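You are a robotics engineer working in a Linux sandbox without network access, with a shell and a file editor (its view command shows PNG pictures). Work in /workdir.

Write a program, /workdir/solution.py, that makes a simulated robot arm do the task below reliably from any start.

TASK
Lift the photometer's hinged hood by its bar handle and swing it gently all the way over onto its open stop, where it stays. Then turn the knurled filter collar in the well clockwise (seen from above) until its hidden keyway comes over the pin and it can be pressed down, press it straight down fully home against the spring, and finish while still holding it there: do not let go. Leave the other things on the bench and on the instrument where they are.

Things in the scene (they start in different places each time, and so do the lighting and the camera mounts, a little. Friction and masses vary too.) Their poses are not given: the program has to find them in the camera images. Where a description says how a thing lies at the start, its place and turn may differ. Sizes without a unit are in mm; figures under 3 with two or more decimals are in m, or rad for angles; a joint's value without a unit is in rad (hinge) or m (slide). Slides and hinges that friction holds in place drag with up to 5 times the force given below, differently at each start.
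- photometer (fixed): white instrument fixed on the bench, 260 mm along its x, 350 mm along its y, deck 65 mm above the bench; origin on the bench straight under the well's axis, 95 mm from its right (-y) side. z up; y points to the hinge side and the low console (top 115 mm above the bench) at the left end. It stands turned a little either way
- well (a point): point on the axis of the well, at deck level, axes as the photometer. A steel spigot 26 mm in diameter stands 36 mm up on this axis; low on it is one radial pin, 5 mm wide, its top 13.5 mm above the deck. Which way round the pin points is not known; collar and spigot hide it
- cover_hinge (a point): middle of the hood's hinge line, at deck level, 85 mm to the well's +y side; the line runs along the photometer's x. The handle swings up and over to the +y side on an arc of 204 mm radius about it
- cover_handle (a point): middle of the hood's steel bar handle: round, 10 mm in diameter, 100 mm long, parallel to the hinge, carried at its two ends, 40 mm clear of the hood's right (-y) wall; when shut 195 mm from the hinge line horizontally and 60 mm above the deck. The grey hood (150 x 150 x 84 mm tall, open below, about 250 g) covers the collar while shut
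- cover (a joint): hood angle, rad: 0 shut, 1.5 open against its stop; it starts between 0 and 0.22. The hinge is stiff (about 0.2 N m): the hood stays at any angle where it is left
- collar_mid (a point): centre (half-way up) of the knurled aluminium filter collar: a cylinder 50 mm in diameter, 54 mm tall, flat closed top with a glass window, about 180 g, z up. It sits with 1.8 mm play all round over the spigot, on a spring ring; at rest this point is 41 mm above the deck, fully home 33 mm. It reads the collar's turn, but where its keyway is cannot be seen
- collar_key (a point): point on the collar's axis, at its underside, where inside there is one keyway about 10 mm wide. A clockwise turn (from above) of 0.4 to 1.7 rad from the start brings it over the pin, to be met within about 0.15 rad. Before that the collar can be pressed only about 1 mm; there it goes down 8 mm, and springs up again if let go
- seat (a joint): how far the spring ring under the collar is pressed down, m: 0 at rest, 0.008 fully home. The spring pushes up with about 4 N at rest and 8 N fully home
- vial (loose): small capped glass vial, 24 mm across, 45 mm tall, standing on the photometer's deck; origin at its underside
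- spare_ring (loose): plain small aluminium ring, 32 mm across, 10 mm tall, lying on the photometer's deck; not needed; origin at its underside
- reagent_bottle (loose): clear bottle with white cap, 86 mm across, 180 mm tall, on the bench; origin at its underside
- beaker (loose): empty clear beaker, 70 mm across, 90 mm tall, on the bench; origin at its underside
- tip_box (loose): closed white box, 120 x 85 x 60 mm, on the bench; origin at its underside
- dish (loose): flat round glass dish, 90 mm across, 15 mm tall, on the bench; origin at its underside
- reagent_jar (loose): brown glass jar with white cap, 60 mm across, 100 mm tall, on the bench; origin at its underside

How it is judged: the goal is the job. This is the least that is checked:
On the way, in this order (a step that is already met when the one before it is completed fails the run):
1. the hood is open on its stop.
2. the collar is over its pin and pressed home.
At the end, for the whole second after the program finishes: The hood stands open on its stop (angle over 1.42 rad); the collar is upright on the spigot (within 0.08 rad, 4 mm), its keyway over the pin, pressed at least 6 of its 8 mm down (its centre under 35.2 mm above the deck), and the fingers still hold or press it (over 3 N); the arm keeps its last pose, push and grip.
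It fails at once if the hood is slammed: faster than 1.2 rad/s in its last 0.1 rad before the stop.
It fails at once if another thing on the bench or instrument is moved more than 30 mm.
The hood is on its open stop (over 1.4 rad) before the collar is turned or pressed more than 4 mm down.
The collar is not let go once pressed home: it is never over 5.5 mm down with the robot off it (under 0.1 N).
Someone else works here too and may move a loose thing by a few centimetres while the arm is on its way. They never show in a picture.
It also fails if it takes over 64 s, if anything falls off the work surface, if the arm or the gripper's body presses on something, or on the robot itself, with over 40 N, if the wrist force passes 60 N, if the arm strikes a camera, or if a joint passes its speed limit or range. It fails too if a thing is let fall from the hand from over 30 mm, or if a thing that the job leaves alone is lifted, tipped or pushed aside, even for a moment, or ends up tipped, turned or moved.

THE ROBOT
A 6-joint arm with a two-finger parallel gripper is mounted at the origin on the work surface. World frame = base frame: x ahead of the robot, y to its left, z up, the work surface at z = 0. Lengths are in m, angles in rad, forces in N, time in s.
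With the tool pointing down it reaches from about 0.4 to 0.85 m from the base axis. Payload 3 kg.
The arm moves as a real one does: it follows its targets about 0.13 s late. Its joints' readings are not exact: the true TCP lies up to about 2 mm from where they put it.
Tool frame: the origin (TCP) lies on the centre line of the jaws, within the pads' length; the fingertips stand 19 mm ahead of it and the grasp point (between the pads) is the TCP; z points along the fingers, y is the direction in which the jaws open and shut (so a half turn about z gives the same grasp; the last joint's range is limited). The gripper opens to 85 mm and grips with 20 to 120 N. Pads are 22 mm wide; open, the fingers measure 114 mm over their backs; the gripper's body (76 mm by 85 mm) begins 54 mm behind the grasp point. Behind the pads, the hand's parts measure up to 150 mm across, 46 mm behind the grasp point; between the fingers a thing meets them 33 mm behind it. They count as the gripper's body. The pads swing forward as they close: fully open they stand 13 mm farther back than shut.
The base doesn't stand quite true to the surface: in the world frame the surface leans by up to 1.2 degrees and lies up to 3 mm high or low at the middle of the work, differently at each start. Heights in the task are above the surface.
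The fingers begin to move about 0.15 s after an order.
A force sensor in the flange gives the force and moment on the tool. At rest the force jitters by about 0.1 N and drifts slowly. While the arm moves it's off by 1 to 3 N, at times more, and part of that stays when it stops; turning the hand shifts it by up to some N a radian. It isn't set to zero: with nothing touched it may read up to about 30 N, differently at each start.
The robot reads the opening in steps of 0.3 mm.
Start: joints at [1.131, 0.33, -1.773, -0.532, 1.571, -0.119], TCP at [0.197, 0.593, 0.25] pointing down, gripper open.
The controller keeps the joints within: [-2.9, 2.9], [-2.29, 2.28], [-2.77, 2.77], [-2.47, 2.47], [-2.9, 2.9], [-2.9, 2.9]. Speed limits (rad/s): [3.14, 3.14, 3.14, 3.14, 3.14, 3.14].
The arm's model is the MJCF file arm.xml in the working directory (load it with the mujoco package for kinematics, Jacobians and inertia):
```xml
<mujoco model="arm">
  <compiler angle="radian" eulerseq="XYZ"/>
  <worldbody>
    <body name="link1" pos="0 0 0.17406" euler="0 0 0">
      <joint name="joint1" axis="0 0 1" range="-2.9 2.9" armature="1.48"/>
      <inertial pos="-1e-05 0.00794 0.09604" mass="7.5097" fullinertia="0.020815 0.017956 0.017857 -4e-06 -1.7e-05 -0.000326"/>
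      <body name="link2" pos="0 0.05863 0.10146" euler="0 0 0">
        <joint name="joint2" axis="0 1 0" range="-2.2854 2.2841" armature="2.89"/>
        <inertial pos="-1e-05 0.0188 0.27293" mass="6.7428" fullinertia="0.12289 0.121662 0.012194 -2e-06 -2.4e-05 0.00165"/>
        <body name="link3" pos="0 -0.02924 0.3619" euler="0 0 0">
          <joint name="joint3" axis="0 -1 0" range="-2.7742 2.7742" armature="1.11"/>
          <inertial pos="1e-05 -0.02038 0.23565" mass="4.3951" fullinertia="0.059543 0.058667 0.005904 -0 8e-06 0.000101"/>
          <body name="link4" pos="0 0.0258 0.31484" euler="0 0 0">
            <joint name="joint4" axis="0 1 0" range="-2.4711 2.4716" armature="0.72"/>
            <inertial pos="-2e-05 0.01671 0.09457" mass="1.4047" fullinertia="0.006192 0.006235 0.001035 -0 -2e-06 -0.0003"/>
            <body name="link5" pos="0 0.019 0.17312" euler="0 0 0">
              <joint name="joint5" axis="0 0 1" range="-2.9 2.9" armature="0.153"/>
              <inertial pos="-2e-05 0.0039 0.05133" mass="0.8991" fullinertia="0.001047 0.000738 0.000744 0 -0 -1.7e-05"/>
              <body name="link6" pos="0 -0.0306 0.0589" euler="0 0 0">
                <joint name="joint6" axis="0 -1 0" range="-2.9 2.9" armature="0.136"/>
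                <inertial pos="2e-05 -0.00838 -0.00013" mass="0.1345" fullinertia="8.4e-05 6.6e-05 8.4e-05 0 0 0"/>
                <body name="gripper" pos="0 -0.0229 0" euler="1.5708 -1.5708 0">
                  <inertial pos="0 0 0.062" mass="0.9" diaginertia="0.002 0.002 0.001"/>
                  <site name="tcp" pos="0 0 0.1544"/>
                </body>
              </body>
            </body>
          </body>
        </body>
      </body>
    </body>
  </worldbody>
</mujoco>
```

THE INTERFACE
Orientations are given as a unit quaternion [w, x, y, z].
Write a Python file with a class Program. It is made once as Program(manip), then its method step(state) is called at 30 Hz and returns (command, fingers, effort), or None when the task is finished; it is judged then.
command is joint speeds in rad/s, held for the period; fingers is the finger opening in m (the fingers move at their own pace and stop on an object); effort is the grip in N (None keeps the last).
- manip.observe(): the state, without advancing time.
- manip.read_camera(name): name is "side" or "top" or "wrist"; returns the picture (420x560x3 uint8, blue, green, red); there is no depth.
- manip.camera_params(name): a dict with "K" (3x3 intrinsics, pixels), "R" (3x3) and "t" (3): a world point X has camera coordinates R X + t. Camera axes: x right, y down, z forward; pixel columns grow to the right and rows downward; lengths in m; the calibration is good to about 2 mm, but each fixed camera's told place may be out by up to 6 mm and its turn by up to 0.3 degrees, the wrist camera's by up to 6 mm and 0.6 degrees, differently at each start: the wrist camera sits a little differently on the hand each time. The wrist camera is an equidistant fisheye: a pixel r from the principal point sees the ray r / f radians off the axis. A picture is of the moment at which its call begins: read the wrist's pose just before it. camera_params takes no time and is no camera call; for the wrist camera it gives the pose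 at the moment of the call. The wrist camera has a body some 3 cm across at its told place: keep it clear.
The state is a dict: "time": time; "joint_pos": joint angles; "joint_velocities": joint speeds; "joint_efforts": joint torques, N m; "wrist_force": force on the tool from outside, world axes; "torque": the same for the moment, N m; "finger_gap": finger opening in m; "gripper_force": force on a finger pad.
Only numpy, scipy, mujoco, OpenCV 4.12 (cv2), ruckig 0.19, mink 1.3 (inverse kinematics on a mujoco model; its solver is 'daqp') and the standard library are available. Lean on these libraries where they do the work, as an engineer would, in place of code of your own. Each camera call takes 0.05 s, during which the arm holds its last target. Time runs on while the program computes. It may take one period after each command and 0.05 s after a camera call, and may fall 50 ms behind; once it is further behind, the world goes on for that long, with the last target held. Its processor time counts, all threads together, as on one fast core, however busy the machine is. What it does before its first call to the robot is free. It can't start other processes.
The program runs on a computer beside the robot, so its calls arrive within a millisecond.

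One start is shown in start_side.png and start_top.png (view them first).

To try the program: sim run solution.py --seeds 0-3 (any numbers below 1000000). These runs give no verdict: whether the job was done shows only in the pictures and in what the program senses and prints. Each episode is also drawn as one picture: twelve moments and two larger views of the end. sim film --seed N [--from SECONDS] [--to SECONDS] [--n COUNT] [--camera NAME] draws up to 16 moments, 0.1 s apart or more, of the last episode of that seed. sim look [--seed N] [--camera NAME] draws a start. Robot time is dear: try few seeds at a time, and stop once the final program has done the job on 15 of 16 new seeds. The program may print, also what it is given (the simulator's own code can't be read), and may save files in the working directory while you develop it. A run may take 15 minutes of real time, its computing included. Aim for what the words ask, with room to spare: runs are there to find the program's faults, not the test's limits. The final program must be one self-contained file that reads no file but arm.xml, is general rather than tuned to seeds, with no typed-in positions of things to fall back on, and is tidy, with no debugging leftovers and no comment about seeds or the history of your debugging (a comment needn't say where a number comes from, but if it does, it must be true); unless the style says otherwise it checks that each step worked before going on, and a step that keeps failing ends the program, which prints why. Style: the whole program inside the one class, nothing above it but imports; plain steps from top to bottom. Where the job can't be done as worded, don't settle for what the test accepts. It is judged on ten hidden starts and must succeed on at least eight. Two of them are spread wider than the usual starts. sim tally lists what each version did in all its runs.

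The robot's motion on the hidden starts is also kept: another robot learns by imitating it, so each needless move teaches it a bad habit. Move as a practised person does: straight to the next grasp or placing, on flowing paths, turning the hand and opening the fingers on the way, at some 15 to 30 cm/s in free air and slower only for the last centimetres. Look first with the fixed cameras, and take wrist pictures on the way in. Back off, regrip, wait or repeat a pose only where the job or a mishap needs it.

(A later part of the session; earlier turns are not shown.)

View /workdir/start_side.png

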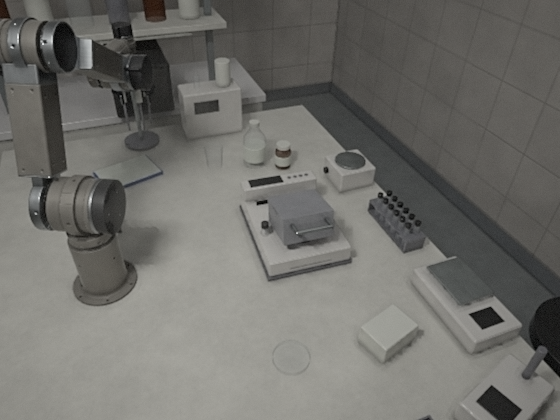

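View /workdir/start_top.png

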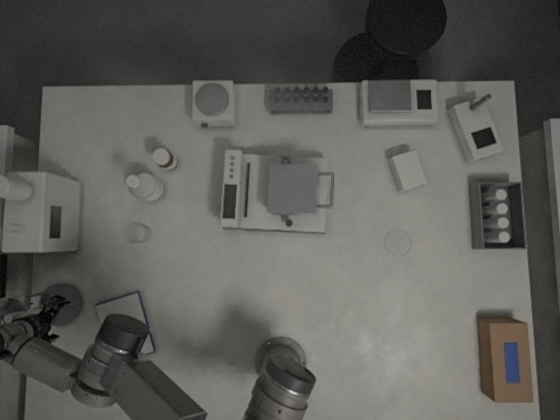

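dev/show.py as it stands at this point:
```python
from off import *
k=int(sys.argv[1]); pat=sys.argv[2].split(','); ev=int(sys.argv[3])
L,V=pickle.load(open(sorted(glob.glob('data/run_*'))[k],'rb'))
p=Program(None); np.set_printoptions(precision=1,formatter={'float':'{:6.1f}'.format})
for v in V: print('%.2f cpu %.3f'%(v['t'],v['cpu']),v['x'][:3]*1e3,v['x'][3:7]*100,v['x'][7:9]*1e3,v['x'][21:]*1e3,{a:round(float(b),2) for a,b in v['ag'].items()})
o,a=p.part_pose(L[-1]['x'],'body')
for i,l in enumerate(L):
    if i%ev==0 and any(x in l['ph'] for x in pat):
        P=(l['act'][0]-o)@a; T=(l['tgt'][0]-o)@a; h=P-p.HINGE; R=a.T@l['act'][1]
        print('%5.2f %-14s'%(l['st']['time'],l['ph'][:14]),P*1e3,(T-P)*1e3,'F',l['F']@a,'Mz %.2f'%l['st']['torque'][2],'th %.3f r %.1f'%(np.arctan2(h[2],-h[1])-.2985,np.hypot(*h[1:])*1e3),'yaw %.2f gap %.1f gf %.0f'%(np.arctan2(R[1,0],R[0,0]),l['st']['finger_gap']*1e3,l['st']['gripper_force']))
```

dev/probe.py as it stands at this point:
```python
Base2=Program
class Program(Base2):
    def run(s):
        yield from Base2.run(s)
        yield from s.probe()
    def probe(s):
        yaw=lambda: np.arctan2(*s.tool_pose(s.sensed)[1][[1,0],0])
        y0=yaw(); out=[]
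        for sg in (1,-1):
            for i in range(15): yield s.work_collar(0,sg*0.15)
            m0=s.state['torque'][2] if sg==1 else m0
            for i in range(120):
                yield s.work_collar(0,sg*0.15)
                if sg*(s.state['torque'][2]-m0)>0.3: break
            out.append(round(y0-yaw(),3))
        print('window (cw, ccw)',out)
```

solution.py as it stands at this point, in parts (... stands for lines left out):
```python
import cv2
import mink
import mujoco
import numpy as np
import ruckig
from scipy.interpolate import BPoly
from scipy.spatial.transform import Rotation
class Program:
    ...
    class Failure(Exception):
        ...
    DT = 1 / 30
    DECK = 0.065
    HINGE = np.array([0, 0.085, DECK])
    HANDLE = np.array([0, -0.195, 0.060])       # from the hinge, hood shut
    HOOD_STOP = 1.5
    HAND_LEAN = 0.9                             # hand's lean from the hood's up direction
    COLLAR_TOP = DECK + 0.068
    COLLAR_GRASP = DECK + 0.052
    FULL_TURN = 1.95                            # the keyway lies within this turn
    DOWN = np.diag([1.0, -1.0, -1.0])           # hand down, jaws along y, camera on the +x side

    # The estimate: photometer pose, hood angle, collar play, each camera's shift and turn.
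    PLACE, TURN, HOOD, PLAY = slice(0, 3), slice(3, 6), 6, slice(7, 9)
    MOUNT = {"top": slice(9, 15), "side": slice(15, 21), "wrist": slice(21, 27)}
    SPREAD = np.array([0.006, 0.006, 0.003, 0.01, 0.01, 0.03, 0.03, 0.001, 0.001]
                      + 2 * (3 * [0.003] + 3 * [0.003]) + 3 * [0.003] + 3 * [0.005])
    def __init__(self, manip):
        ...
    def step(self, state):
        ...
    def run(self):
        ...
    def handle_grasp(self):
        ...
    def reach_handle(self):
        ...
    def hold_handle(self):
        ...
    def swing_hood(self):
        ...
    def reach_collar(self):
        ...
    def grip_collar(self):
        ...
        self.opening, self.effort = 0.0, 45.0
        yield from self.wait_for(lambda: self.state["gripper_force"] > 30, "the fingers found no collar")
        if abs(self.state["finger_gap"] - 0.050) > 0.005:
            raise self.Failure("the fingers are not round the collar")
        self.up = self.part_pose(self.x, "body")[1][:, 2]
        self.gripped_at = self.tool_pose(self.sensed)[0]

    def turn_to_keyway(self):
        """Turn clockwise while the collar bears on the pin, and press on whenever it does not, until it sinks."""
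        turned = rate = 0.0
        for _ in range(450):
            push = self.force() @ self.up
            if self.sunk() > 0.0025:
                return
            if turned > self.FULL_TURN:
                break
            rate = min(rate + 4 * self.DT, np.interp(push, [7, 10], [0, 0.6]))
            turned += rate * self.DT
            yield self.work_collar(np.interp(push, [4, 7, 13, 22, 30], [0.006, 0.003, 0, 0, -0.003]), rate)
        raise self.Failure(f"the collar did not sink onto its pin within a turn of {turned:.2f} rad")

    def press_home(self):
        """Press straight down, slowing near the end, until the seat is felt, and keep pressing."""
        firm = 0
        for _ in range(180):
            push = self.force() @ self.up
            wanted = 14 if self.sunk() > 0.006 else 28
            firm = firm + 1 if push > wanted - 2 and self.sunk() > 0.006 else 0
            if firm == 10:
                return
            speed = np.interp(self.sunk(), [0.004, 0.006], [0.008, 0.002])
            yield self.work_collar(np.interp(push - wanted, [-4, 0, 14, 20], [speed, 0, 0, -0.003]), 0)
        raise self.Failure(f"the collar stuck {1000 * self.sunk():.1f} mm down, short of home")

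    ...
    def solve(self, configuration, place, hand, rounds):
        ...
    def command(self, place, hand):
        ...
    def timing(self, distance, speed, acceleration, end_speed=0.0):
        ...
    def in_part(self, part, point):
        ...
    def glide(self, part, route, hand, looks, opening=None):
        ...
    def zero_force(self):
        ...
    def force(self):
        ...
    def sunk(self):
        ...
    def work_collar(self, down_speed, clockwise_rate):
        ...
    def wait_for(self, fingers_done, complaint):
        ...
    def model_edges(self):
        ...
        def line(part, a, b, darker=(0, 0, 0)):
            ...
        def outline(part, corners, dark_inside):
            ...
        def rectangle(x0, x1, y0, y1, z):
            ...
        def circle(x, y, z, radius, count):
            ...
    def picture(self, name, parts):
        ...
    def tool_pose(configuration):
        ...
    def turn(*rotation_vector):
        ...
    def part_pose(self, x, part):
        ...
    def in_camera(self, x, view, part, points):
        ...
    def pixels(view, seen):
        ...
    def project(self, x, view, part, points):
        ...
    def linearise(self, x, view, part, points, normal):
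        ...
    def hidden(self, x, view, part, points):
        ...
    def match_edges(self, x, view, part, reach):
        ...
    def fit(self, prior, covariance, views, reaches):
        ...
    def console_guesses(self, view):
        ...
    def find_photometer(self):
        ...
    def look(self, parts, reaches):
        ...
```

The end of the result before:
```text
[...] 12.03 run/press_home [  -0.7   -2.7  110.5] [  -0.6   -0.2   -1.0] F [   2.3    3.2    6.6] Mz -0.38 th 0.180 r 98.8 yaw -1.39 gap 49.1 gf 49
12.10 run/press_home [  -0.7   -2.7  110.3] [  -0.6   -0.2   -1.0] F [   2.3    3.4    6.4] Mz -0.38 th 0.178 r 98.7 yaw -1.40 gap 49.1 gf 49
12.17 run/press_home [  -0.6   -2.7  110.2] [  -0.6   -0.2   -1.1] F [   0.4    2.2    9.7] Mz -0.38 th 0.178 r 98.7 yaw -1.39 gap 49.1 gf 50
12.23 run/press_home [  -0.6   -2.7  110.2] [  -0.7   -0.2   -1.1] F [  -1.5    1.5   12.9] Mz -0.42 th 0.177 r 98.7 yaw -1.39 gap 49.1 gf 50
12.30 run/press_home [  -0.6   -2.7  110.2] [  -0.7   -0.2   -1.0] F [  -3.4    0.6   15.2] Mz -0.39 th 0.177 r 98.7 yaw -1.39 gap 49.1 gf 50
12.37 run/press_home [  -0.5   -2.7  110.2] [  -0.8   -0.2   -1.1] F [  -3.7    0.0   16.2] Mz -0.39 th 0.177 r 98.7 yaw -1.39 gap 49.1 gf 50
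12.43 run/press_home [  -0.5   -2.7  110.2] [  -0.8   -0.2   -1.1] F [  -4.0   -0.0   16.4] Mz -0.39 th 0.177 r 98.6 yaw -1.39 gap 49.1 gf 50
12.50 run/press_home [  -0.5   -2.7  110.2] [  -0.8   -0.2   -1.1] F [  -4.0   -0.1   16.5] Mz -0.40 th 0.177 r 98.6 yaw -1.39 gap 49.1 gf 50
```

```bash
cd /workdir; python dev/show.py -2 probe 6 | cut -c1-130,145-; python dev/show.py -1 probe,turn 6| cut -c1-130,145-
```

```text
0.00 cpu 0.036 [ 447.7  120.9   -2.3] [   0.3    1.0  -10.7    8.2] [   0.0    0.0] [   0.0    0.0    0.0    0.0    0.0    0.0] {'body': 0.72}
0.00 cpu 0.032 [ 447.8  121.2   -2.4] [   0.5    1.0  -10.7    8.6] [   0.0    0.0] [   0.0    0.0    0.0    0.0    0.0    0.0] {'body': 0.75}
0.00 cpu 0.032 [ 447.9  121.6   -2.5] [   0.8    1.0  -10.7    9.0] [   0.0    0.0] [   0.0    0.0    0.0    0.0    0.0    0.0] {'body': 0.73}
0.00 cpu 0.008 [ 447.8  121.2   -2.4] [   0.5    1.0  -10.7    8.6] [   0.0    0.0] [   2.1   -3.9   -1.1    1.4    1.0    0.4] {'
2.25 cpu 0.024 [ 444.0  119.8   -3.6] [   0.3    1.1  -10.8    8.4] [   0.0    0.0] [   2.5   -3.7   -0.9    1.9   -1.0    3.3] {'ody': 0.72}
2.73 cpu 0.020 [ 446.1  118.7   -2.4] [   0.6    0.6  -10.9    9.5] [   0.0    0.0] [   3.4   -3.9   -0.1   -0.8   -8.0    3.8] {'body': 0.7}
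7.75 cpu 0.020 [ 445.4  117.6   -2.0] [   0.9    0.7  -11.1  150.4] [  -1.3   -2.9] [   3.4   -3.9    0.6    0.8   -6.8    1.5] {' 'body': 0.91}
12.70 probe          [  -0.5   -2.7  110.2] [  -0.8   -0.2   -1.1] F [  -0.6    0.0   14.2] Mz -0.38 th 0.177 r 98.7 yaw -1.40 gap
12.90 probe          [  -0.4   -2.7  110.2] [  -0.8   -0.2   -1.1] F [  -0.6    0.2   14.1] Mz -0.37 th 0.177 r 98.7 yaw -1.43 gap
13.10 probe          [  -0.4   -2.7  110.2] [  -0.8   -0.2   -1.1] F [  -0.7    0.3   14.0] Mz -0.39 th 0.178 r 98.7 yaw -1.46 gap
13.30 probe          [  -0.4   -2.7  110.2] [  -0.8   -0.2   -1.1] F [   0.1    0.2   14.0] Mz -0.41 th 0.177 r 98.7 yaw -1.49 gap
13.50 probe          [  -0.5   -2.7  110.2] [  -0.8   -0.2   -1.1] F [   0.2    0.8   13.6] Mz -0.37 th 0.178 r 98.6 yaw -1.52 gap
13.70 probe          [  -0.4   -2.7  110.2] [  -0.8   -0.3   -1.1] F [   0.8    1.7   13.1] Mz -0.39 th 0.178 r 98.6 yaw -1.55 gap
13.90 probe          [  -0.5   -2.7  110.2] [  -0.8   -0.2   -1.1] F [   1.9    2.6   13.3] Mz -0.41 th 0.177 r 98.7 yaw -1.58 gap
14.10 probe          [  -0.4   -2.7  110.2] [  -0.8   -0.3   -1.1] F [   1.5    3.6   13.1] Mz -0.37 th 0.178 r 98.6 yaw -1.61 gap
14.30 probe          [  -0.4   -2.6  110.2] [  -0.8   -0.3   -1.1] F [   2.6    2.3   12.3] Mz -0.43 th 0.178 r 98.6 yaw -1.64 gap
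14.50 probe          [  -0.4   -2.6  110.2] [  -0.8   -0.3   -1.1] F [   2.1    2.9   12.8] Mz -0.38 th 0.178 r 98.6 yaw -1.67 gap
14.70 probe          [  -0.5   -2.6  110.2] [  -0.8   -0.3   -1.1] F [   2.9    3.6   12.6] Mz -0.41 th 0.178 r 98.6 yaw -1.70 gap
14.90 probe          [  -0.4   -2.6  110.3] [  -0.9   -0.4   -1.1] F [   3.7    4.4   12.9] Mz -0.38 th 0.179 r 98.6 yaw -1.73 gap
15.10 probe          [  -0.5   -2.5  110.2] [  -0.8   -0.4   -1.1] F [   3.1    4.1   12.7] Mz -0.37 th 0.179 r 98.5 yaw -1.76 gap
15.30 probe          [  -0.4   -2.4  110.3] [  -0.8   -0.5   -1.1] F [   3.6    4.0   12.5] Mz -0.38 th 0.179 r 98.5 yaw -1.79 gap
15.50 probe          [  -0.5   -2.3  110.2] [  -0.7   -0.6   -1.1] F [   3.1    4.5   12.8] Mz -0.35 th 0.179 r 98.3 yaw -1.82 gap
15.70 probe          [  -0.5   -2.1  110.3] [  -0.7   -0.6   -1.1] F [   3.0    5.7   12.5] Mz -0.30 th 0.180 r 98.2 yaw -1.85 gap
15.90 probe          [  -0.5   -1.9  110.3] [  -0.7   -0.6   -1.1] F [   3.9    8.8   12.9] Mz -0.21 th 0.182 r 98.0 yaw -1.88 gap
16.10 probe          [  -0.7   -1.4  110.3] [  -0.2   -0.9   -1.2] F [  11.0    8.4   12.1] Mz -0.22 th 0.184 r 97.6 yaw -1.91 gap
16.30 probe          [  -0.7   -1.1  110.3] [   0.8   -0.7   -1.2] F [  17.4   10.6   15.0] Mz -0.18 th 0.186 r 97.3 yaw -1.94 gap
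16.50 probe          [  -0.5   -0.8  110.1] [   1.6   -0.6   -1.0] F [  11.2   10.1   25.8] Mz -0.17 th 0.186 r 96.9 yaw -1.97 gap
16.70 probe          [  -0.0   -0.2  110.1] [   1.2   -0.7   -1.0] F [   4.1    9.1   27.1] Mz -0.11 th 0.188 r 96.4 yaw -2.00 gap
16.90 probe          [   0.3    0.1  110.2] [   1.1   -0.8   -1.0] F [   7.7    7.3   23.5] Mz -0.05 th 0.190 r 96.2 yaw -2.03 gap
17.10 probe          [   0.5    0.2  110.1] [   1.1   -0.7   -1.0] F [   3.8    4.7   25.6] Mz -0.11 th 0.191 r 96.1 yaw -2.04 gap
17.30 probe          [   0.6    0.2  110.1] [   1.1   -0.7   -1.0] F [   2.5    4.7   26.4] Mz -0.39 th 0.191 r 96.0 yaw -2.01 gap
17.50 probe          [   0.5    0.2  110.1] [   1.1   -0.7   -1.0] F [   0.1    2.4   26.6] Mz -0.50 th 0.190 r 96.0 yaw -1.99 gap
17.70 probe          [   0.5    0.2  110.1] [   1.1   -0.7   -1.0] F [  -0.7    0.3   26.3] Mz -0.52 th 0.190 r 96.1 yaw -1.96 gap
17.90 probe          [   0.5    0.2  110.1] [   1.1   -0.7   -1.0] F [  -0.1   -0.2   26.3] Mz -0.55 th 0.190 r 96.1 yaw -1.93 gap
18.10 probe          [   0.5    0.2  110.1] [   1.1   -0.6   -0.9] F [  -0.1   -0.0   26.8] Mz -0.56 th 0.190 r 96.1 yaw -1.90 gap
18.30 probe          [   0.5    0.2  110.1] [   1.1   -0.7   -1.0] F [  -0.9    0.3   27.2] Mz -0.52 th 0.190 r 96.1 yaw -1.87 gap
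18.50 probe          [   0.5    0.2  110.1] [   1.1   -0.6   -1.0] F [  -0.2   -0.1   27.3] Mz -0.55 th 0.190 r 96.1 yaw -1.84 gap
18.70 probe          [   0.5    0.2  110.1] [   1.1   -0.7   -1.0] F [  -0.6    0.6   27.5] Mz -0.53 th 0.190 r 96.1 yaw -1.81 gap
18.90 probe          [   0.5    0.1  110.1] [   1.1   -0.6   -1.0] F [  -0.5    0.3   27.5] Mz -0.53 th 0.190 r 96.1 yaw -1.78 gap
19.10 probe          [   0.5    0.2  110.1] [   1.1   -0.7   -1.0] F [  -0.8    0.0   27.1] Mz -0.53 th 0.190 r 96.1 yaw -1.75 gap
19.30 probe          [   0.5    0.2  110.1] [   1.1   -0.7   -1.0] F [  -0.4    0.3   27.5] Mz -0.52 th 0.190 r 96.1 yaw -1.72 gap
19.50 probe          [   0.5    0.2  110.1] [   1.1   -0.7   -1.0] F [  -0.2   -0.3   27.1] Mz -0.57 th 0.190 r 96.1 yaw -1.69 gap
19.70 probe          [   0.5    0.2  110.1] [   1.1   -0.7   -1.0] F [  -0.1    0.6   27.6] Mz -0.54 th 0.190 r 96.1 yaw -1.66 gap
19.90 probe          [   0.5    0.2  110.1] [   1.1   -0.6   -1.0] F [  -0.6    0.0   27.4] Mz -0.54 th 0.190 r 96.1 yaw -1.63 gap
20.10 probe          [   0.5    0.2  110.1] [   1.1   -0.7   -1.0] F [  -1.2   -0.1   27.1] Mz -0.53 th 0.190 r 96.1 yaw -1.60 gap
20.30 probe          [   0.6    0.2  110.1] [   1.1   -0.7   -1.0] F [  -1.1    0.1   27.4] Mz -0.54 th 0.190 r 96.1 yaw -1.57 gap
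20.50 probe          [   0.6    0.1  110.1] [   1.1   -0.6   -1.0] F [  -0.3   -0.1   27.5] Mz -0.57 th 0.190 r 96.1 yaw -1.54 gap
20.70 probe          [   0.5    0.1  110.1] [   1.1   -0.6   -0.9] F [  -2.8   -4.4   28.5] Mz -0.65 th 0.190 r 96.1 yaw -1.51 gap
20.90 probe          [   0.6   -0.1  110.1] [   1.0   -0.5   -0.9] F [  -5.3   -7.7   29.8] Mz -0.68 th 0.188 r 96.3 yaw -1.48 gap
0.00 cpu 0.032 [ 482.4   -8.3    0.0] [  -1.1    2.0   -6.5    4.8] [   0.0    0.0] [   0.0    0.0    0.0    0.0    0.0    0.0] {'hood': 0.81}
0.00 cpu 0.032 [ 482.5   -7.9   -0.2] [  -0.9    2.0   -6.5    5.1] [   0.0    0.0] [   0.0    0.0    0.0    0.0    0.0    0.0] {'hood': 0.81}
0.00 cpu 0.032 [ 482.6   -7.5   -0.4] [  -0.7    2.0   -6.5    5.5] [   0.0    0.0] [   0.0    0.0    0.0    0.0    0.0    0.0] {'hood': 0.81}
0.00 cpu 0.008 [ 482.4   -8.3    0.0] [  -1.1    2.0   -6.5    4.8] [   0.0    0.0] [   2.4    2.0   -6.2   -1.3    0.8   -2.0] {'
2.68 cpu 0.016 [ 477.5   -9.7    0.5] [  -1.2    2.1   -6.5    4.7] [   0.0    0.0] [   2.7    2.1   -6.1   -1.2   -1.1   -0.2] {'hood': 0.84}
3.17 cpu 0.020 [ 479.2  -10.8    0.8] [  -0.9    1.6   -6.5    5.6] [   0.0    0.0] [   3.7    1.9   -5.6   -4.1   -8.3    0.4] {'hood': 0.82}
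8.18 cpu 0.016 [ 478.2  -12.0    1.1] [  -0.6    1.8   -6.5  150.5] [  -0.9   -3.2] [   3.7    2.1   -4.5   -1.3   -7.4   -2.7] {'ollar': 1.0}
 9.50 run/turn_to_ke [  -0.4   -2.6  117.7] [  -0.5   -0.5   -0.9] F [   0.1   -2.1    1.7] Mz 0.03 th 0.243 r 102.3 yaw -0.60 gap
 9.70 run/turn_to_ke [  -0.0   -2.7  117.5] [  -0.8   -0.5   -1.7] F [  -1.7   -0.7    6.8] Mz 0.03 th 0.241 r 102.2 yaw -0.60 gap
 9.90 run/turn_to_ke [   0.5   -2.7  117.3] [  -1.4   -0.4   -1.8] F [  -1.4    1.9   10.9] Mz 0.04 th 0.239 r 102.1 yaw -0.61 gap
10.10 run/turn_to_ke [   0.7   -2.7  117.2] [  -1.5   -0.5   -1.9] F [  -0.9    1.8   12.6] Mz 0.06 th 0.238 r 102.0 yaw -0.71 gap
10.30 run/turn_to_ke [   0.8   -2.7  117.2] [  -1.6   -0.5   -2.0] F [   0.1    1.0   12.0] Mz 0.09 th 0.238 r 102.0 yaw -0.83 gap
10.50 run/turn_to_ke [   0.8   -2.6  117.1] [  -1.7   -0.5   -2.0] F [  -0.0    2.2   12.8] Mz 0.09 th 0.238 r 101.9 yaw -0.95 gap
10.70 run/turn_to_ke [   0.9   -2.6  117.1] [  -1.7   -0.6   -2.0] F [   0.1    0.5   13.2] Mz 0.12 th 0.238 r 101.9 yaw -1.07 gap
10.90 run/turn_to_ke [   0.9   -2.5  117.1] [  -1.8   -0.6   -2.0] F [  -0.3    0.3   13.4] Mz 0.18 th 0.238 r 101.9 yaw -1.19 gap
11.10 run/turn_to_ke [   0.9   -2.6  117.1] [  -1.8   -0.6   -2.0] F [  -0.5    1.0   13.1] Mz 0.19 th 0.238 r 101.9 yaw -1.31 gap
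11.30 run/turn_to_ke [   0.9   -2.6  117.0] [  -1.8   -0.6   -2.0] F [  -0.4    0.5   13.2] Mz 0.23 th 0.238 r 101.9 yaw -1.43 gap
11.50 run/turn_to_ke [   0.9   -2.5  117.0] [  -1.7   -0.6   -2.0] F [   0.6    1.0   11.8] Mz 0.21 th 0.237 r 101.8 yaw -1.55 gap
11.70 run/turn_to_ke [   0.8   -2.5  116.7] [  -1.6   -0.6   -2.0] F [   1.0    0.3    9.3] Mz 0.21 th 0.235 r 101.7 yaw -1.67 gap
13.70 probe          [   0.0   -3.3  110.1] [  -0.9    0.2   -1.1] F [  -0.6   -1.3   12.3] Mz 0.22 th 0.174 r 99.2 yaw -1.78 gap 
13.90 probe          [   0.0   -3.3  110.1] [  -0.9    0.1   -1.1] F [  -0.3   -1.6   12.7] Mz 0.24 th 0.174 r 99.2 yaw -1.81 gap 
14.10 probe          [   0.1   -3.3  110.1] [  -0.9    0.2   -1.1] F [  -0.9   -0.9   12.6] Mz 0.23 th 0.174 r 99.2 yaw -1.84 gap 
14.30 probe          [   0.1   -3.3  110.2] [  -1.0    0.2   -1.2] F [  -0.6   -0.8   13.2] Mz 0.22 th 0.174 r 99.2 yaw -1.87 gap 
14.50 probe          [   0.1   -3.3  110.1] [  -0.9    0.2   -1.1] F [  -0.6   -1.1   13.2] Mz 0.24 th 0.174 r 99.2 yaw -1.90 gap 
14.70 probe          [   0.1   -3.3  110.2] [  -0.9    0.2   -1.2] F [  -0.1   -1.5   13.5] Mz 0.23 th 0.174 r 99.2 yaw -1.93 gap 
14.90 probe          [   0.1   -3.3  110.1] [  -0.9    0.2   -1.2] F [  -1.1   -0.4   14.1] Mz 0.24 th 0.174 r 99.2 yaw -1.96 gap 
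15.10 probe          [   0.1   -3.3  110.1] [  -0.9    0.1   -1.2] F [  -0.3   -0.8   13.3] Mz 0.24 th 0.174 r 99.2 yaw -1.99 gap 
15.30 probe          [   0.1   -3.3  110.1] [  -0.9    0.2   -1.2] F [  -0.4   -1.4   13.5] Mz 0.24 th 0.174 r 99.2 yaw -2.02 gap 
15.50 probe          [   0.1   -3.3  110.2] [  -0.9    0.2   -1.2] F [  -0.4   -1.1   13.6] Mz 0.24 th 0.174 r 99.2 yaw -2.05 gap 
15.70 probe          [   0.1   -3.3  110.2] [  -0.9    0.2   -1.2] F [  -0.4    0.0   13.8] Mz 0.24 th 0.174 r 99.2 yaw -2.08 gap 
15.90 probe          [   0.1   -3.3  110.2] [  -1.0    0.2   -1.2] F [   0.3   -0.5   12.6] Mz 0.26 th 0.174 r 99.2 yaw -2.11 gap 
16.10 probe          [   0.1   -3.3  110.2] [  -0.9    0.2   -1.2] F [  -1.4    0.6   13.8] Mz 0.31 th 0.174 r 99.2 yaw -2.14 gap 
16.30 probe          [   0.1   -3.1  110.1] [  -0.9   -0.0   -1.2] F [  -1.4    1.3   13.6] Mz 0.37 th 0.175 r 99.0 yaw -2.17 gap 
16.50 probe          [   0.1   -2.9  110.2] [  -1.0   -0.3   -1.2] F [  -1.2    4.4   13.4] Mz 0.37 th 0.176 r 98.8 yaw -2.20 gap 
16.70 probe          [   0.1   -2.6  110.1] [  -1.0   -0.4   -1.2] F [  -0.8    6.1   13.5] Mz 0.42 th 0.177 r 98.5 yaw -2.23 gap 
16.90 probe          [   0.2   -2.3  110.2] [  -1.1   -0.4   -1.2] F [  -1.6    8.7   14.4] Mz 0.47 th 0.179 r 98.3 yaw -2.26 gap 
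17.10 probe          [   0.2   -2.0  110.2] [  -1.1   -0.3   -1.2] F [  -2.3   11.5   15.1] Mz 0.50 th 0.180 r 98.0 yaw -2.29 gap 
17.30 probe          [   0.2   -1.7  110.2] [  -1.2    0.2   -1.2] F [  -2.6   13.8   14.9] Mz 0.55 th 0.182 r 97.8 yaw -2.32 gap 
17.50 probe          [   0.2   -1.8  110.1] [  -1.3    1.0   -1.1] F [  -1.2   12.4   14.8] Mz 0.32 th 0.181 r 97.8 yaw -2.31 gap 
17.70 probe          [   0.2   -1.8  110.1] [  -1.3    1.5   -1.2] F [  -0.1    7.1   12.9] Mz 0.27 th 0.181 r 97.9 yaw -2.28 gap 
17.90 probe          [   0.3   -1.9  110.2] [  -1.3    1.6   -1.2] F [   0.9    2.2   13.4] Mz 0.19 th 0.181 r 97.9 yaw -2.25 gap 
18.10 probe          [   0.3   -1.9  110.2] [  -1.3    1.6   -1.2] F [   0.4    0.3   11.8] Mz 0.19 th 0.181 r 97.9 yaw -2.22 gap 
18.30 probe          [   0.3   -1.9  110.2] [  -1.3    1.6   -1.2] F [   0.1    0.4   13.1] Mz 0.21 th 0.181 r 98.0 yaw -2.19 gap 
18.50 probe          [   0.2   -1.9  110.2] [  -1.3    1.6   -1.2] F [  -0.2    0.4   12.9] Mz 0.23 th 0.181 r 98.0 yaw -2.16 gap 
18.70 probe          [   0.2   -1.9  110.2] [  -1.3    1.6   -1.2] F [   0.4    0.3   12.3] Mz 0.19 th 0.181 r 97.9 yaw -2.13 gap 
18.90 probe          [   0.3   -1.9  110.2] [  -1.3    1.6   -1.2] F [  -0.0    0.1   11.7] Mz 0.20 th 0.181 r 98.0 yaw -2.10 gap 
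19.10 probe          [   0.2   -1.9  110.2] [  -1.3    1.6   -1.2] F [   0.2    0.8   12.1] Mz 0.17 th 0.181 r 97.9 yaw -2.07 gap 
19.30 probe          [   0.2   -1.9  110.2] [  -1.3    1.6   -1.2] F [   0.6    1.2   12.3] Mz 0.15 th 0.181 r 97.9 yaw -2.04 gap 
19.50 probe          [   0.3   -1.9  110.2] [  -1.3    1.6   -1.2] F [  -0.0    0.8   12.0] Mz 0.17 th 0.181 r 98.0 yaw -2.01 gap 
19.70 probe          [   0.3   -1.9  110.2] [  -1.3    1.6   -1.2] F [   0.2    0.4   12.4] Mz 0.19 th 0.181 r 97.9 yaw -1.98 gap 
19.90 probe          [   0.3   -1.9  110.2] [  -1.3    1.6   -1.2] F [   0.1    0.7   12.3] Mz 0.17 th 0.181 r 98.0 yaw -1.95 gap 
20.10 probe          [   0.2   -1.9  110.2] [  -1.3    1.6   -1.2] F [   0.0    1.0   11.8] Mz 0.14 th 0.181 r 98.0 yaw -1.92 gap 
20.30 probe          [   0.2   -1.9  110.1] [  -1.3    1.6   -1.1] F [  -0.4    0.1   12.0] Mz 0.19 th 0.180 r 97.9 yaw -1.89 gap 
20.50 probe          [   0.2   -1.9  110.2] [  -1.3    1.6   -1.2] F [  -0.9    0.3   12.2] Mz 0.19 th 0.181 r 98.0 yaw -1.86 gap 
20.70 probe          [   0.3   -1.9  110.2] [  -1.3    1.6   -1.2] F [  -0.3    0.5   11.4] Mz 0.13 th 0.181 r 98.0 yaw -1.83 gap 
20.90 probe          [   0.2   -1.9  110.2] [  -1.3    1.6   -1.2] F [  -0.4    0.4   11.4] Mz 0.17 th 0.181 r 97.9 yaw -1.80 gap 
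21.10 probe          [   0.3   -1.9  110.2] [  -1.3    1.6   -1.2] F [   0.0   -1.1   11.4] Mz 0.14 th 0.181 r 97.9 yaw -1.77 gap 
21.30 probe          [   0.2   -2.1  110.2] [  -1.3    1.8   -1.2] F [  -1.1   -2.0   11.6] Mz 0.06 th 0.180 r 98.1 yaw -1.74 gap 
21.50 probe          [   0.2   -2.4  110.1] [  -1.2    2.1   -1.1] F [  -2.1   -3.5   12.0] Mz 0.05 th 0.178 r 98.4 yaw -1.71 gap
```

```bash
cd /workdir; python - <<'E'
s=open('solution.py').read()
a=s.index('    def turn_to_keyway'); b=s.index('    def press_home')
s=s[:a]+'''    def turn_to_keyway(self):
        """Turn clockwise with the collar pressed lightly on the pin. Where the pin's support ends the
        keyway begins, so the turn aims half a keyway past the last place at which the pin was felt."""
        first = self.sensed.q[5]
        turned, rate, goal = 0.0, 0.0, self.LEAST_TURN
        for _ in range(450):
            push = self.force() @ self.up
            if push > 7 and self.sunk() < 0.002:
                goal = max(goal, self.sensed.q[5] - first + self.HALF_KEYWAY)
            left = max(min(goal, self.FULL_TURN) - turned, 0)
            if left < 0.005 and self.sunk() > 0.0025:
                return
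            rate = min(rate + 2.5 * self.DT, 0.6, np.sqrt(2 * 2.5 * left), left / self.DT)
            turned += rate * self.DT
            yield self.work_collar(np.interp(push, [4, 7, 13, 22, 30], [0.005, 0.003, 0, 0, -0.003]), rate)
        raise self.Failure(f"the collar did not sink onto its pin within a turn of {turned:.2f} rad")

'''+s[b:]
s=s.replace('''    FULL_TURN = 1.95                            # the keyway lies within this turn
''','''    LEAST_TURN, FULL_TURN = 0.4, 1.9            # the keyway's middle lies between these turns
    HALF_KEYWAY = 0.23                          # turn from losing the pin's support to that middle
''')
open('solution.py','w').write(s)
E
cat > dev/probe.py <<'E'
Base2=Program
class Program(Base2):
    def run(s):
        yield from Base2.run(s)
        s.V.append(dict(t=s.state['time'],views=[s.picture('wrist',('body','collar'))],x=s.x.copy(),ag={},cpu=0,extra=1))
        yield from s.probe()
    def probe(s):
        yaw=lambda: np.arctan2(*s.tool_pose(s.sensed)[1][[1,0],0])
        def mv(d,w=0):
            p,h=s.tool_pose(s.target); return s.command(p+d/30,s.turn(*-s.up*w/30)@h)
        ax=s.part_pose(s.x,'body')[1]; y0=yaw(); out=[]; p0=s.tool_pose(s.sensed)[0]
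        for i in range(8): yield mv(s.up*0.008)
        for k in (1,0):
            e=[]
            for sg in (1,-1):
                for i in range(120):
                    yield mv(ax[:,k]*sg*0.004)
                    if -sg*s.force()@ax[:,k]>7: break
                e.append((s.tool_pose(s.sensed)[0]-p0)@ax[:,k])
            for i in range(120):
                yield mv(ax[:,k]*0.003)
                if (s.tool_pose(s.sensed)[0]-p0)@ax[:,k]>np.mean(e)-.0003: break
            print('axis',k,'limits',np.round(e,4),'centre in est frame',round(s.in_part('body',p0)[k]+np.mean(e),4))
        for sg in (1,-1):
            m=[]
            for i in range(120):
                yield mv(np.zeros(3),sg*0.25); m.append(s.state['torque'][2])
                if i>12 and sg*(m[-1]-np.median(m[6:]))>0.13: break
            out.append(round(float(y0-yaw()),3))
        print('window (cw, ccw)',out)
E
cat solution.py dev/tail.py dev/probe.py > dev/probed.py; sim run dev/probed.py --seeds 30-35 | grep -v drawn
```

```text
seed 30: ran (28.95 s)
  peaks (forces smoothed over 0.04 s; joint_speed as a share of its limit): {'wrist_N': 34.7, 'joint_speed': 0.43}
  printed:
    Done: the hood is on its stop and the collar is held pressed home.
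    axis 1 limits [ 0.003  -0.0004] centre in est frame -0.0016
    axis 0 limits [ 0.0001 -0.001 ] centre in est frame -0.0006
    window (cw, ccw) [0.403, -0.047]
    log run_1799217815.0
seed 31: ran (35.18 s)
  peaks (forces smoothed over 0.04 s; joint_speed as a share of its limit): {'wrist_N': 24.45, 'joint_speed': 0.31}
  printed:
    Done: the hood is on its stop and the collar is held pressed home.
    axis 1 limits [ 0.0027 -0.0007] centre in est frame -0.0019
    axis 0 limits [0.0033 0.0008] centre in est frame 0.0027
    window (cw, ccw) [0.525, -0.104]
    log run_1799217815.4
seed 32: ran (33.65 s)
  peaks (forces smoothed over 0.04 s; joint_speed as a share of its limit): {'wrist_N': 32.33, 'joint_speed': 0.31}
  printed:
    Done: the hood is on its stop and the collar is held pressed home.
    axis 1 limits [ 0.0035 -0.0003] centre in est frame -0.0013
    axis 0 limits [ 0.0023 -0.001 ] centre in est frame -0.0005
    window (cw, ccw) [0.485, -0.069]
    log run_1799217815.8
seed 33: ran (30.92 s)
  peaks (forces smoothed over 0.04 s; joint_speed as a share of its limit): {'wrist_N': 32.47, 'joint_speed': 0.31}
  printed:
    Done: the hood is on its stop and the collar is held pressed home.
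    axis 1 limits [ 0.0027 -0.0012] centre in est frame -0.0006
    axis 0 limits [0.0013 0.001 ] centre in est frame 0.0005
    window (cw, ccw) [0.468, -0.068]
    log run_1799217816.1
seed 34: ran (33.15 s)
  peaks (forces smoothed over 0.04 s; joint_speed as a share of its limit): {'wrist_N': 31.19, 'joint_speed': 0.29}
  printed:
    Done: the hood is on its stop and the collar is held pressed home.
    axis 1 limits [ 0.0022 -0.0018] centre in est frame -0.0035
    axis 0 limits [ 0.0013 -0.001 ] centre in est frame 0.0004
    window (cw, ccw) [0.453, -0.134]
    log run_1799217914.3
seed 35: ran (32.85 s)
  peaks (forces smoothed over 0.04 s; joint_speed as a share of its limit): {'wrist_N': 33.56, 'joint_speed': 0.33}
  printed:
    Done: the hood is on its stop and the collar is held pressed home.
    axis 1 limits [0.0014 0.0005] centre in est frame -0.0029
    axis 0 limits [ 0.0025 -0.    ] centre in est frame 0.0011
    window (cw, ccw) [0.468, -0.094]
    log run_1799217923.8
6 run
```

```bash
cd /workdir; python dev/show.py -3 turn,press 3 | cut -c1-118,135-; python dev/show.py -3 probe 8 | cut -c1-118,135- | tail -48
```

```text
0.00 cpu 0.051 [ 587.5 -127.1   -5.6] [  -0.6    2.2  -12.5   14.3] [   0.0    0.0] [   0.0    0.0    0.0    0.0    0.': 0.75, 'body': 0.82}
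0.00 cpu 0.052 [ 587.7 -126.7   -6.0] [  -0.3    2.2  -12.4   14.7] [   0.0    0.0] [   0.0    0.0    0.0    0.0    0.': 0.75, 'body': 0.83}
0.00 cpu 0.052 [ 588.0 -126.5   -6.2] [   0.1    2.1  -12.4   15.3] [   0.0    0.0] [   0.0    0.0    0.0    0.0    0.': 0.77, 'body': 0.83}
0.00 cpu 0.012 [ 588.0 -126.5   -6.2] [   0.1    2.1  -12.4   15.3] [   0.0    0.0] [   1.0   -4.6   -3.2    1.5    0.ers': 1.0}
3.12 cpu 0.020 [ 582.9 -131.0   -6.3] [  -0.4    2.1  -12.6   15.0] [   0.0    0.0] [   1.1   -4.0   -3.2    5.0    0.': 0.89, 'body': 0.62}
3.60 cpu 0.024 [ 585.1 -131.7   -5.7] [  -0.2    1.7  -12.4   15.7] [   0.0    0.0] [   2.1   -4.2   -2.8    3.4   -6.': 0.83, 'body': 0.83}
8.88 cpu 0.016 [ 584.6 -131.9   -5.8] [   0.0    1.7  -12.4  150.3] [  -1.5   -1.3] [   2.2   -4.1   -2.5    4.5   -6.ar': 1.0, 'body': 0.9}
13.00 cpu 0.000 [ 584.6 -131.9   -5.8] [   0.0    1.7  -12.4  150.3] [  -1.5   -1.3] [   2.2   -4.1   -2.5    4.5   -6
10.20 run/turn_to_ke [  -0.7   -0.4  118.0] [  -0.7   -0.9   -1.3] F [   0.7    1.6    1.8] Mz 0.02 th 0.256 r 100.5 y1 gf 49
10.30 run/turn_to_ke [  -0.7   -1.0  118.1] [  -0.8   -0.4   -1.9] F [   0.4    1.8    1.9] Mz 0.00 th 0.255 r 101.0 y1 gf 49
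10.40 run/turn_to_ke [  -0.5   -1.3  117.8] [  -1.0   -0.0   -2.0] F [  -0.1    1.7    6.4] Mz 0.05 th 0.250 r 101.1 y1 gf 49
10.50 run/turn_to_ke [  -0.3   -1.4  117.6] [  -1.2    0.0   -2.0] F [   0.3    2.2    9.8] Mz 0.06 th 0.248 r 101.1 y1 gf 49
10.60 run/turn_to_ke [  -0.2   -1.4  117.5] [  -1.3    0.1   -2.0] F [   0.7    1.3   12.3] Mz 0.07 th 0.247 r 101.1 y1 gf 49
10.70 run/turn_to_ke [  -0.0   -1.4  117.5] [  -1.4    0.1   -2.1] F [   1.6    2.9   10.8] Mz 0.06 th 0.247 r 101.1 y1 gf 49
10.80 run/turn_to_ke [  -0.0   -1.4  117.4] [  -1.4    0.1   -2.1] F [   1.8    2.5   10.8] Mz 0.05 th 0.246 r 101.1 y1 gf 49
10.90 run/turn_to_ke [  -0.0   -1.4  117.3] [  -1.4    0.1   -2.1] F [   0.4    2.5   11.3] Mz 0.06 th 0.246 r 101.0 y1 gf 50
11.00 run/turn_to_ke [  -0.1   -1.4  117.1] [  -1.4    0.1   -2.0] F [   0.9    2.4    9.4] Mz 0.04 th 0.244 r 100.9 y1 gf 49
11.10 run/turn_to_ke [  -0.7   -1.3  116.2] [  -0.8    0.0   -1.6] F [   0.7   -0.1    2.8] Mz 0.02 th 0.237 r 100.4 y1 gf 49
11.20 run/turn_to_ke [  -1.1   -1.2  115.4] [  -0.4   -0.1   -1.3] F [   0.7    0.9    3.8] Mz 0.03 th 0.230 r 99.8 ya gf 49
11.30 run/turn_to_ke [  -1.1   -1.2  115.0] [  -0.4   -0.1   -1.4] F [   0.4    0.9    2.9] Mz 0.03 th 0.227 r 99.7 ya gf 49
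11.40 run/press_home [  -1.0   -1.2  114.6] [  -0.5   -0.1   -1.8] F [   0.7    0.5    4.6] Mz 0.04 th 0.223 r 99.5 ya gf 49
11.50 run/press_home [  -1.0   -1.2  113.9] [  -0.5   -0.1   -1.9] F [   0.8    1.1    4.2] Mz 0.03 th 0.218 r 99.1 ya gf 49
11.60 run/press_home [  -1.0   -1.2  113.1] [  -0.5   -0.1   -1.8] F [   1.0    0.7    4.4] Mz 0.05 th 0.211 r 98.8 ya gf 49
11.70 run/press_home [  -1.0   -1.2  112.4] [  -0.5   -0.1   -1.5] F [   1.1    0.4    5.4] Mz 0.05 th 0.204 r 98.4 ya gf 49
11.80 run/press_home [  -1.0   -1.2  111.9] [  -0.5   -0.1   -1.2] F [   1.0    0.1    5.5] Mz 0.06 th 0.200 r 98.2 ya gf 49
11.90 run/press_home [  -1.0   -1.2  111.6] [  -0.5   -0.1   -1.1] F [   1.0    0.0    5.9] Mz 0.04 th 0.197 r 98.0 ya gf 49
12.00 run/press_home [  -1.0   -1.2  111.3] [  -0.5   -0.1   -1.0] F [   1.2    0.2    5.9] Mz 0.05 th 0.194 r 97.9 ya gf 49
12.10 run/press_home [  -1.0   -1.2  111.1] [  -0.5   -0.1   -1.0] F [   0.9    0.4    5.7] Mz 0.04 th 0.192 r 97.8 ya gf 49
12.20 run/press_home [  -1.0   -1.2  110.9] [  -0.5   -0.1   -1.0] F [   0.7   -0.0    6.1] Mz 0.04 th 0.191 r 97.7 ya gf 49
12.30 run/press_home [  -1.0   -1.2  110.7] [  -0.5   -0.1   -1.0] F [   0.5   -0.1    6.3] Mz 0.03 th 0.189 r 97.6 ya gf 49
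12.40 run/press_home [  -1.0   -1.2  110.5] [  -0.5   -0.1   -1.0] F [   0.6   -0.1    6.3] Mz 0.02 th 0.187 r 97.5 ya gf 49
12.50 run/press_home [  -1.0   -1.2  110.3] [  -0.5   -0.1   -1.0] F [  -0.2   -0.3    7.7] Mz 0.04 th 0.185 r 97.4 ya gf 49
12.60 run/press_home [  -0.9   -1.3  110.3] [  -0.6   -0.0   -1.2] F [  -1.9    0.0   10.2] Mz 0.00 th 0.185 r 97.5 ya gf 49
12.70 run/press_home [  -0.8   -1.3  110.3] [  -0.7   -0.0   -1.3] F [  -2.6    0.3   12.1] Mz 0.01 th 0.185 r 97.5 ya gf 50
12.80 run/press_home [  -0.7   -1.3  110.3] [  -0.8   -0.0   -1.3] F [  -2.8    0.4   13.6] Mz -0.01 th 0.185 r 97.4 y1 gf 50
12.90 run/press_home [  -0.7   -1.3  110.3] [  -0.8    0.0   -1.4] F [  -2.9    0.3   14.3] Mz 0.01 th 0.185 r 97.5 ya gf 50
16.88 probe          [  -0.6    1.4  110.1] [  -0.9    3.9    0.9] F [   0.1   -8.9   23.0] Mz 0.06 th 0.197 r 95.0 ya gf 51
17.15 probe          [  -0.6    1.4  110.1] [  -0.9    2.8    0.9] F [   0.1   -8.9   23.0] Mz 0.07 th 0.197 r 95.0 ya gf 51
17.42 probe          [  -0.6    1.4  110.1] [  -0.9    1.8    0.9] F [  -0.6   -8.9   23.2] Mz 0.01 th 0.197 r 95.0 ya gf 51
17.68 probe          [  -0.6    1.4  110.1] [  -0.9    0.7    0.9] F [  -0.9   -8.7   23.5] Mz -0.04 th 0.197 r 95.0 y1 gf 51
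17.95 probe          [  -0.6    1.1  110.2] [  -0.9    0.0    0.9] F [   3.1    2.1   23.2] Mz -0.09 th 0.195 r 95.3 y1 gf 50
18.22 probe          [  -0.6    0.7  110.2] [  -0.9   -0.7    0.9] F [   2.4    4.8   23.8] Mz -0.02 th 0.193 r 95.6 y1 gf 51
18.48 probe          [  -0.7    0.2  110.1] [  -0.8   -1.2    0.9] F [   1.4    5.6   24.6] Mz -0.00 th 0.191 r 96.1 y1 gf 51
18.75 probe          [  -0.7   -0.8  110.1] [  -0.7   -1.3    0.9] F [   1.1    6.0   24.4] Mz -0.02 th 0.186 r 97.0 y1 gf 51
19.02 probe          [  -0.8   -1.9  110.2] [  -0.6   -1.3    0.9] F [   1.6    6.3   24.6] Mz 0.01 th 0.181 r 97.9 ya gf 51
19.28 probe          [  -0.9   -2.5  110.1] [  -0.6   -1.0    0.9] F [   0.2    8.6   25.0] Mz -0.00 th 0.178 r 98.5 y1 gf 51
19.55 probe          [  -0.9   -2.5  110.1] [  -0.6   -0.2    0.9] F [   0.2    8.5   25.1] Mz -0.02 th 0.177 r 98.5 y1 gf 51
19.82 probe          [  -0.9   -2.6  110.1] [  -0.6    0.6    0.9] F [   0.4    8.8   25.2] Mz -0.02 th 0.177 r 98.5 y1 gf 51
20.08 probe          [  -0.9   -2.6  110.2] [  -0.6    1.4    0.9] F [   0.5    8.6   25.1] Mz -0.01 th 0.178 r 98.5 y1 gf 51
20.35 probe          [  -0.9   -2.5  110.1] [  -0.6    2.2    0.9] F [   0.4    8.6   25.0] Mz -0.02 th 0.177 r 98.5 y1 gf 51
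20.62 probe          [  -0.9   -2.6  110.2] [  -0.6    3.0    0.9] F [   0.3    8.6   25.1] Mz 0.00 th 0.178 r 98.5 ya gf 51
20.88 probe          [  -0.9   -2.6  110.1] [  -0.6    3.8    0.9] F [   0.2    8.5   25.1] Mz -0.01 th 0.177 r 98.5 y1 gf 51
21.15 probe          [  -0.9   -2.6  110.2] [  -0.6    4.6    0.9] F [   0.1    8.5   25.3] Mz 0.03 th 0.178 r 98.5 ya gf 51
21.42 probe          [  -0.9   -2.6  110.1] [  -0.6    5.4    0.9] F [   0.3    8.6   25.1] Mz 0.09 th 0.177 r 98.5 ya gf 51
21.68 probe          [  -0.9   -2.3  110.1] [  -0.6    6.0    0.9] F [  -2.1    1.1   26.0] Mz 0.09 th 0.179 r 98.3 ya gf 51
21.95 probe          [  -0.8   -2.2  110.2] [  -0.6    6.6    0.9] F [  -3.4   -2.2   26.7] Mz 0.12 th 0.179 r 98.2 ya gf 51
22.22 probe          [  -0.8   -1.8  110.1] [  -0.7    7.1    0.9] F [  -1.8   -5.4   25.3] Mz 0.05 th 0.181 r 97.8 ya gf 51
22.48 probe          [  -0.8   -1.2  110.2] [  -0.7    7.2    0.9] F [   0.6   -6.0   24.4] Mz 0.02 th 0.184 r 97.3 ya gf 51
22.75 probe          [  -0.7   -0.5  110.2] [  -0.1    6.8    0.9] F [   0.5   -5.8   24.4] Mz 0.03 th 0.188 r 96.7 ya gf 51
23.02 probe          [  -0.7   -0.2  110.1] [   0.9    6.5    0.9] F [   0.6   -6.0   23.9] Mz 0.05 th 0.189 r 96.4 ya gf 51
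23.28 probe          [  -0.6    0.1  110.2] [   1.9    6.3    0.9] F [   0.2   -5.9   23.7] Mz 0.03 th 0.191 r 96.2 ya gf 51
23.55 probe          [  -0.3    0.5  110.3] [   2.7    5.8    0.8] F [  -0.7   -2.8   10.8] Mz 0.03 th 0.193 r 95.8 ya gf 50
23.82 probe          [   0.4    0.9  110.3] [   3.0    5.5    0.8] F [  -2.0   -1.0    9.9] Mz 0.02 th 0.195 r 95.5 ya gf 49
24.08 probe          [   0.8    0.8  110.2] [   1.9    5.6    0.8] F [ -12.4   -4.4   16.9] Mz -0.05 th 0.194 r 95.6 y1 gf 50
24.35 probe          [   0.8    0.7  110.3] [   0.8    5.6    0.8] F [ -12.4   -4.5   16.9] Mz -0.04 th 0.194 r 95.6 y1 gf 50
24.62 probe          [   0.8    0.7  110.3] [  -0.3    5.6    0.8] F [ -12.6   -4.3   16.9] Mz -0.04 th 0.194 r 95.6 y1 gf 50
24.88 probe          [   0.7    0.8  110.1] [  -1.2    5.5    0.9] F [  -3.3   -4.0   24.6] Mz 0.03 th 0.194 r 95.5 ya gf 51
25.15 probe          [   0.4    0.9  110.1] [  -2.0    5.4    1.0] F [   6.4   -2.0   28.0] Mz 0.05 th 0.194 r 95.4 ya gf 51
25.42 probe          [  -0.1    1.0  110.1] [  -1.4    5.3    1.0] F [   3.3   -1.4   29.6] Mz 0.18 th 0.194 r 95.3 ya gf 51
25.68 probe          [  -0.2    1.1  110.1] [  -1.3    5.3    1.0] F [   1.6    0.2   30.1] Mz 0.15 th 0.194 r 95.3 ya gf 51
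25.95 probe          [  -0.2    1.1  110.1] [  -1.3    5.3    1.0] F [   2.1    0.1   30.5] Mz 0.19 th 0.195 r 95.3 ya gf 51
26.22 probe          [  -0.2    1.0  110.1] [  -1.3    5.3    1.0] F [   2.1    0.3   30.4] Mz 0.15 th 0.194 r 95.3 ya gf 51
26.48 probe          [  -0.2    1.1  110.1] [  -1.3    5.3    1.0] F [   1.8    1.2   30.4] Mz 0.15 th 0.194 r 95.3 ya gf 51
26.75 probe          [  -0.2    1.1  110.1] [  -1.3    5.3    1.0] F [   2.1    0.4   30.5] Mz 0.15 th 0.194 r 95.3 ya gf 51
27.02 probe          [  -0.2    1.0  110.1] [  -1.3    5.3    1.0] F [   2.0    0.3   30.7] Mz 0.19 th 0.194 r 95.3 ya gf 51
27.28 probe          [  -0.1    1.3  110.1] [  -1.4    5.0    1.0] F [   6.5    0.4   27.6] Mz 0.48 th 0.196 r 95.1 ya gf 51
27.55 probe          [  -0.2    1.3  110.1] [  -1.3    5.1    1.0] F [   0.8    1.1   31.0] Mz -0.11 th 0.195 r 95.1 y1 gf 51
27.82 probe          [  -0.2    1.3  110.1] [  -1.3    5.0    1.0] F [   0.5    0.3   31.4] Mz -0.16 th 0.195 r 95.1 y1 gf 51
28.08 probe          [  -0.2    1.3  110.1] [  -1.3    5.1    1.0] F [  -0.5    0.7   30.7] Mz -0.15 th 0.195 r 95.1 y1 gf 51
28.35 probe          [  -0.2    1.3  110.1] [  -1.3    5.1    1.0] F [   0.3    0.9   31.8] Mz -0.15 th 0.195 r 95.1 y1 gf 51
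28.62 probe          [  -0.2    1.3  110.1] [  -1.3    5.1    1.0] F [   0.1    0.7   31.0] Mz -0.13 th 0.195 r 95.1 y1 gf 51
28.88 probe          [  -0.2    1.3  110.0] [  -1.3    5.1    1.0] F [  -0.1   -0.4   31.3] Mz -0.14 th 0.195 r 95.1 y1 gf 51
29.15 probe          [  -0.2    1.2  110.1] [  -1.3    5.1    1.0] F [   0.4    0.1   31.4] Mz -0.15 th 0.195 r 95.1 y1 gf 51
29.42 probe          [  -0.2    1.1  110.1] [  -1.3    5.2    1.0] F [  -0.4    0.0   31.2] Mz -0.16 th 0.195 r 95.2 y1 gf 51
```

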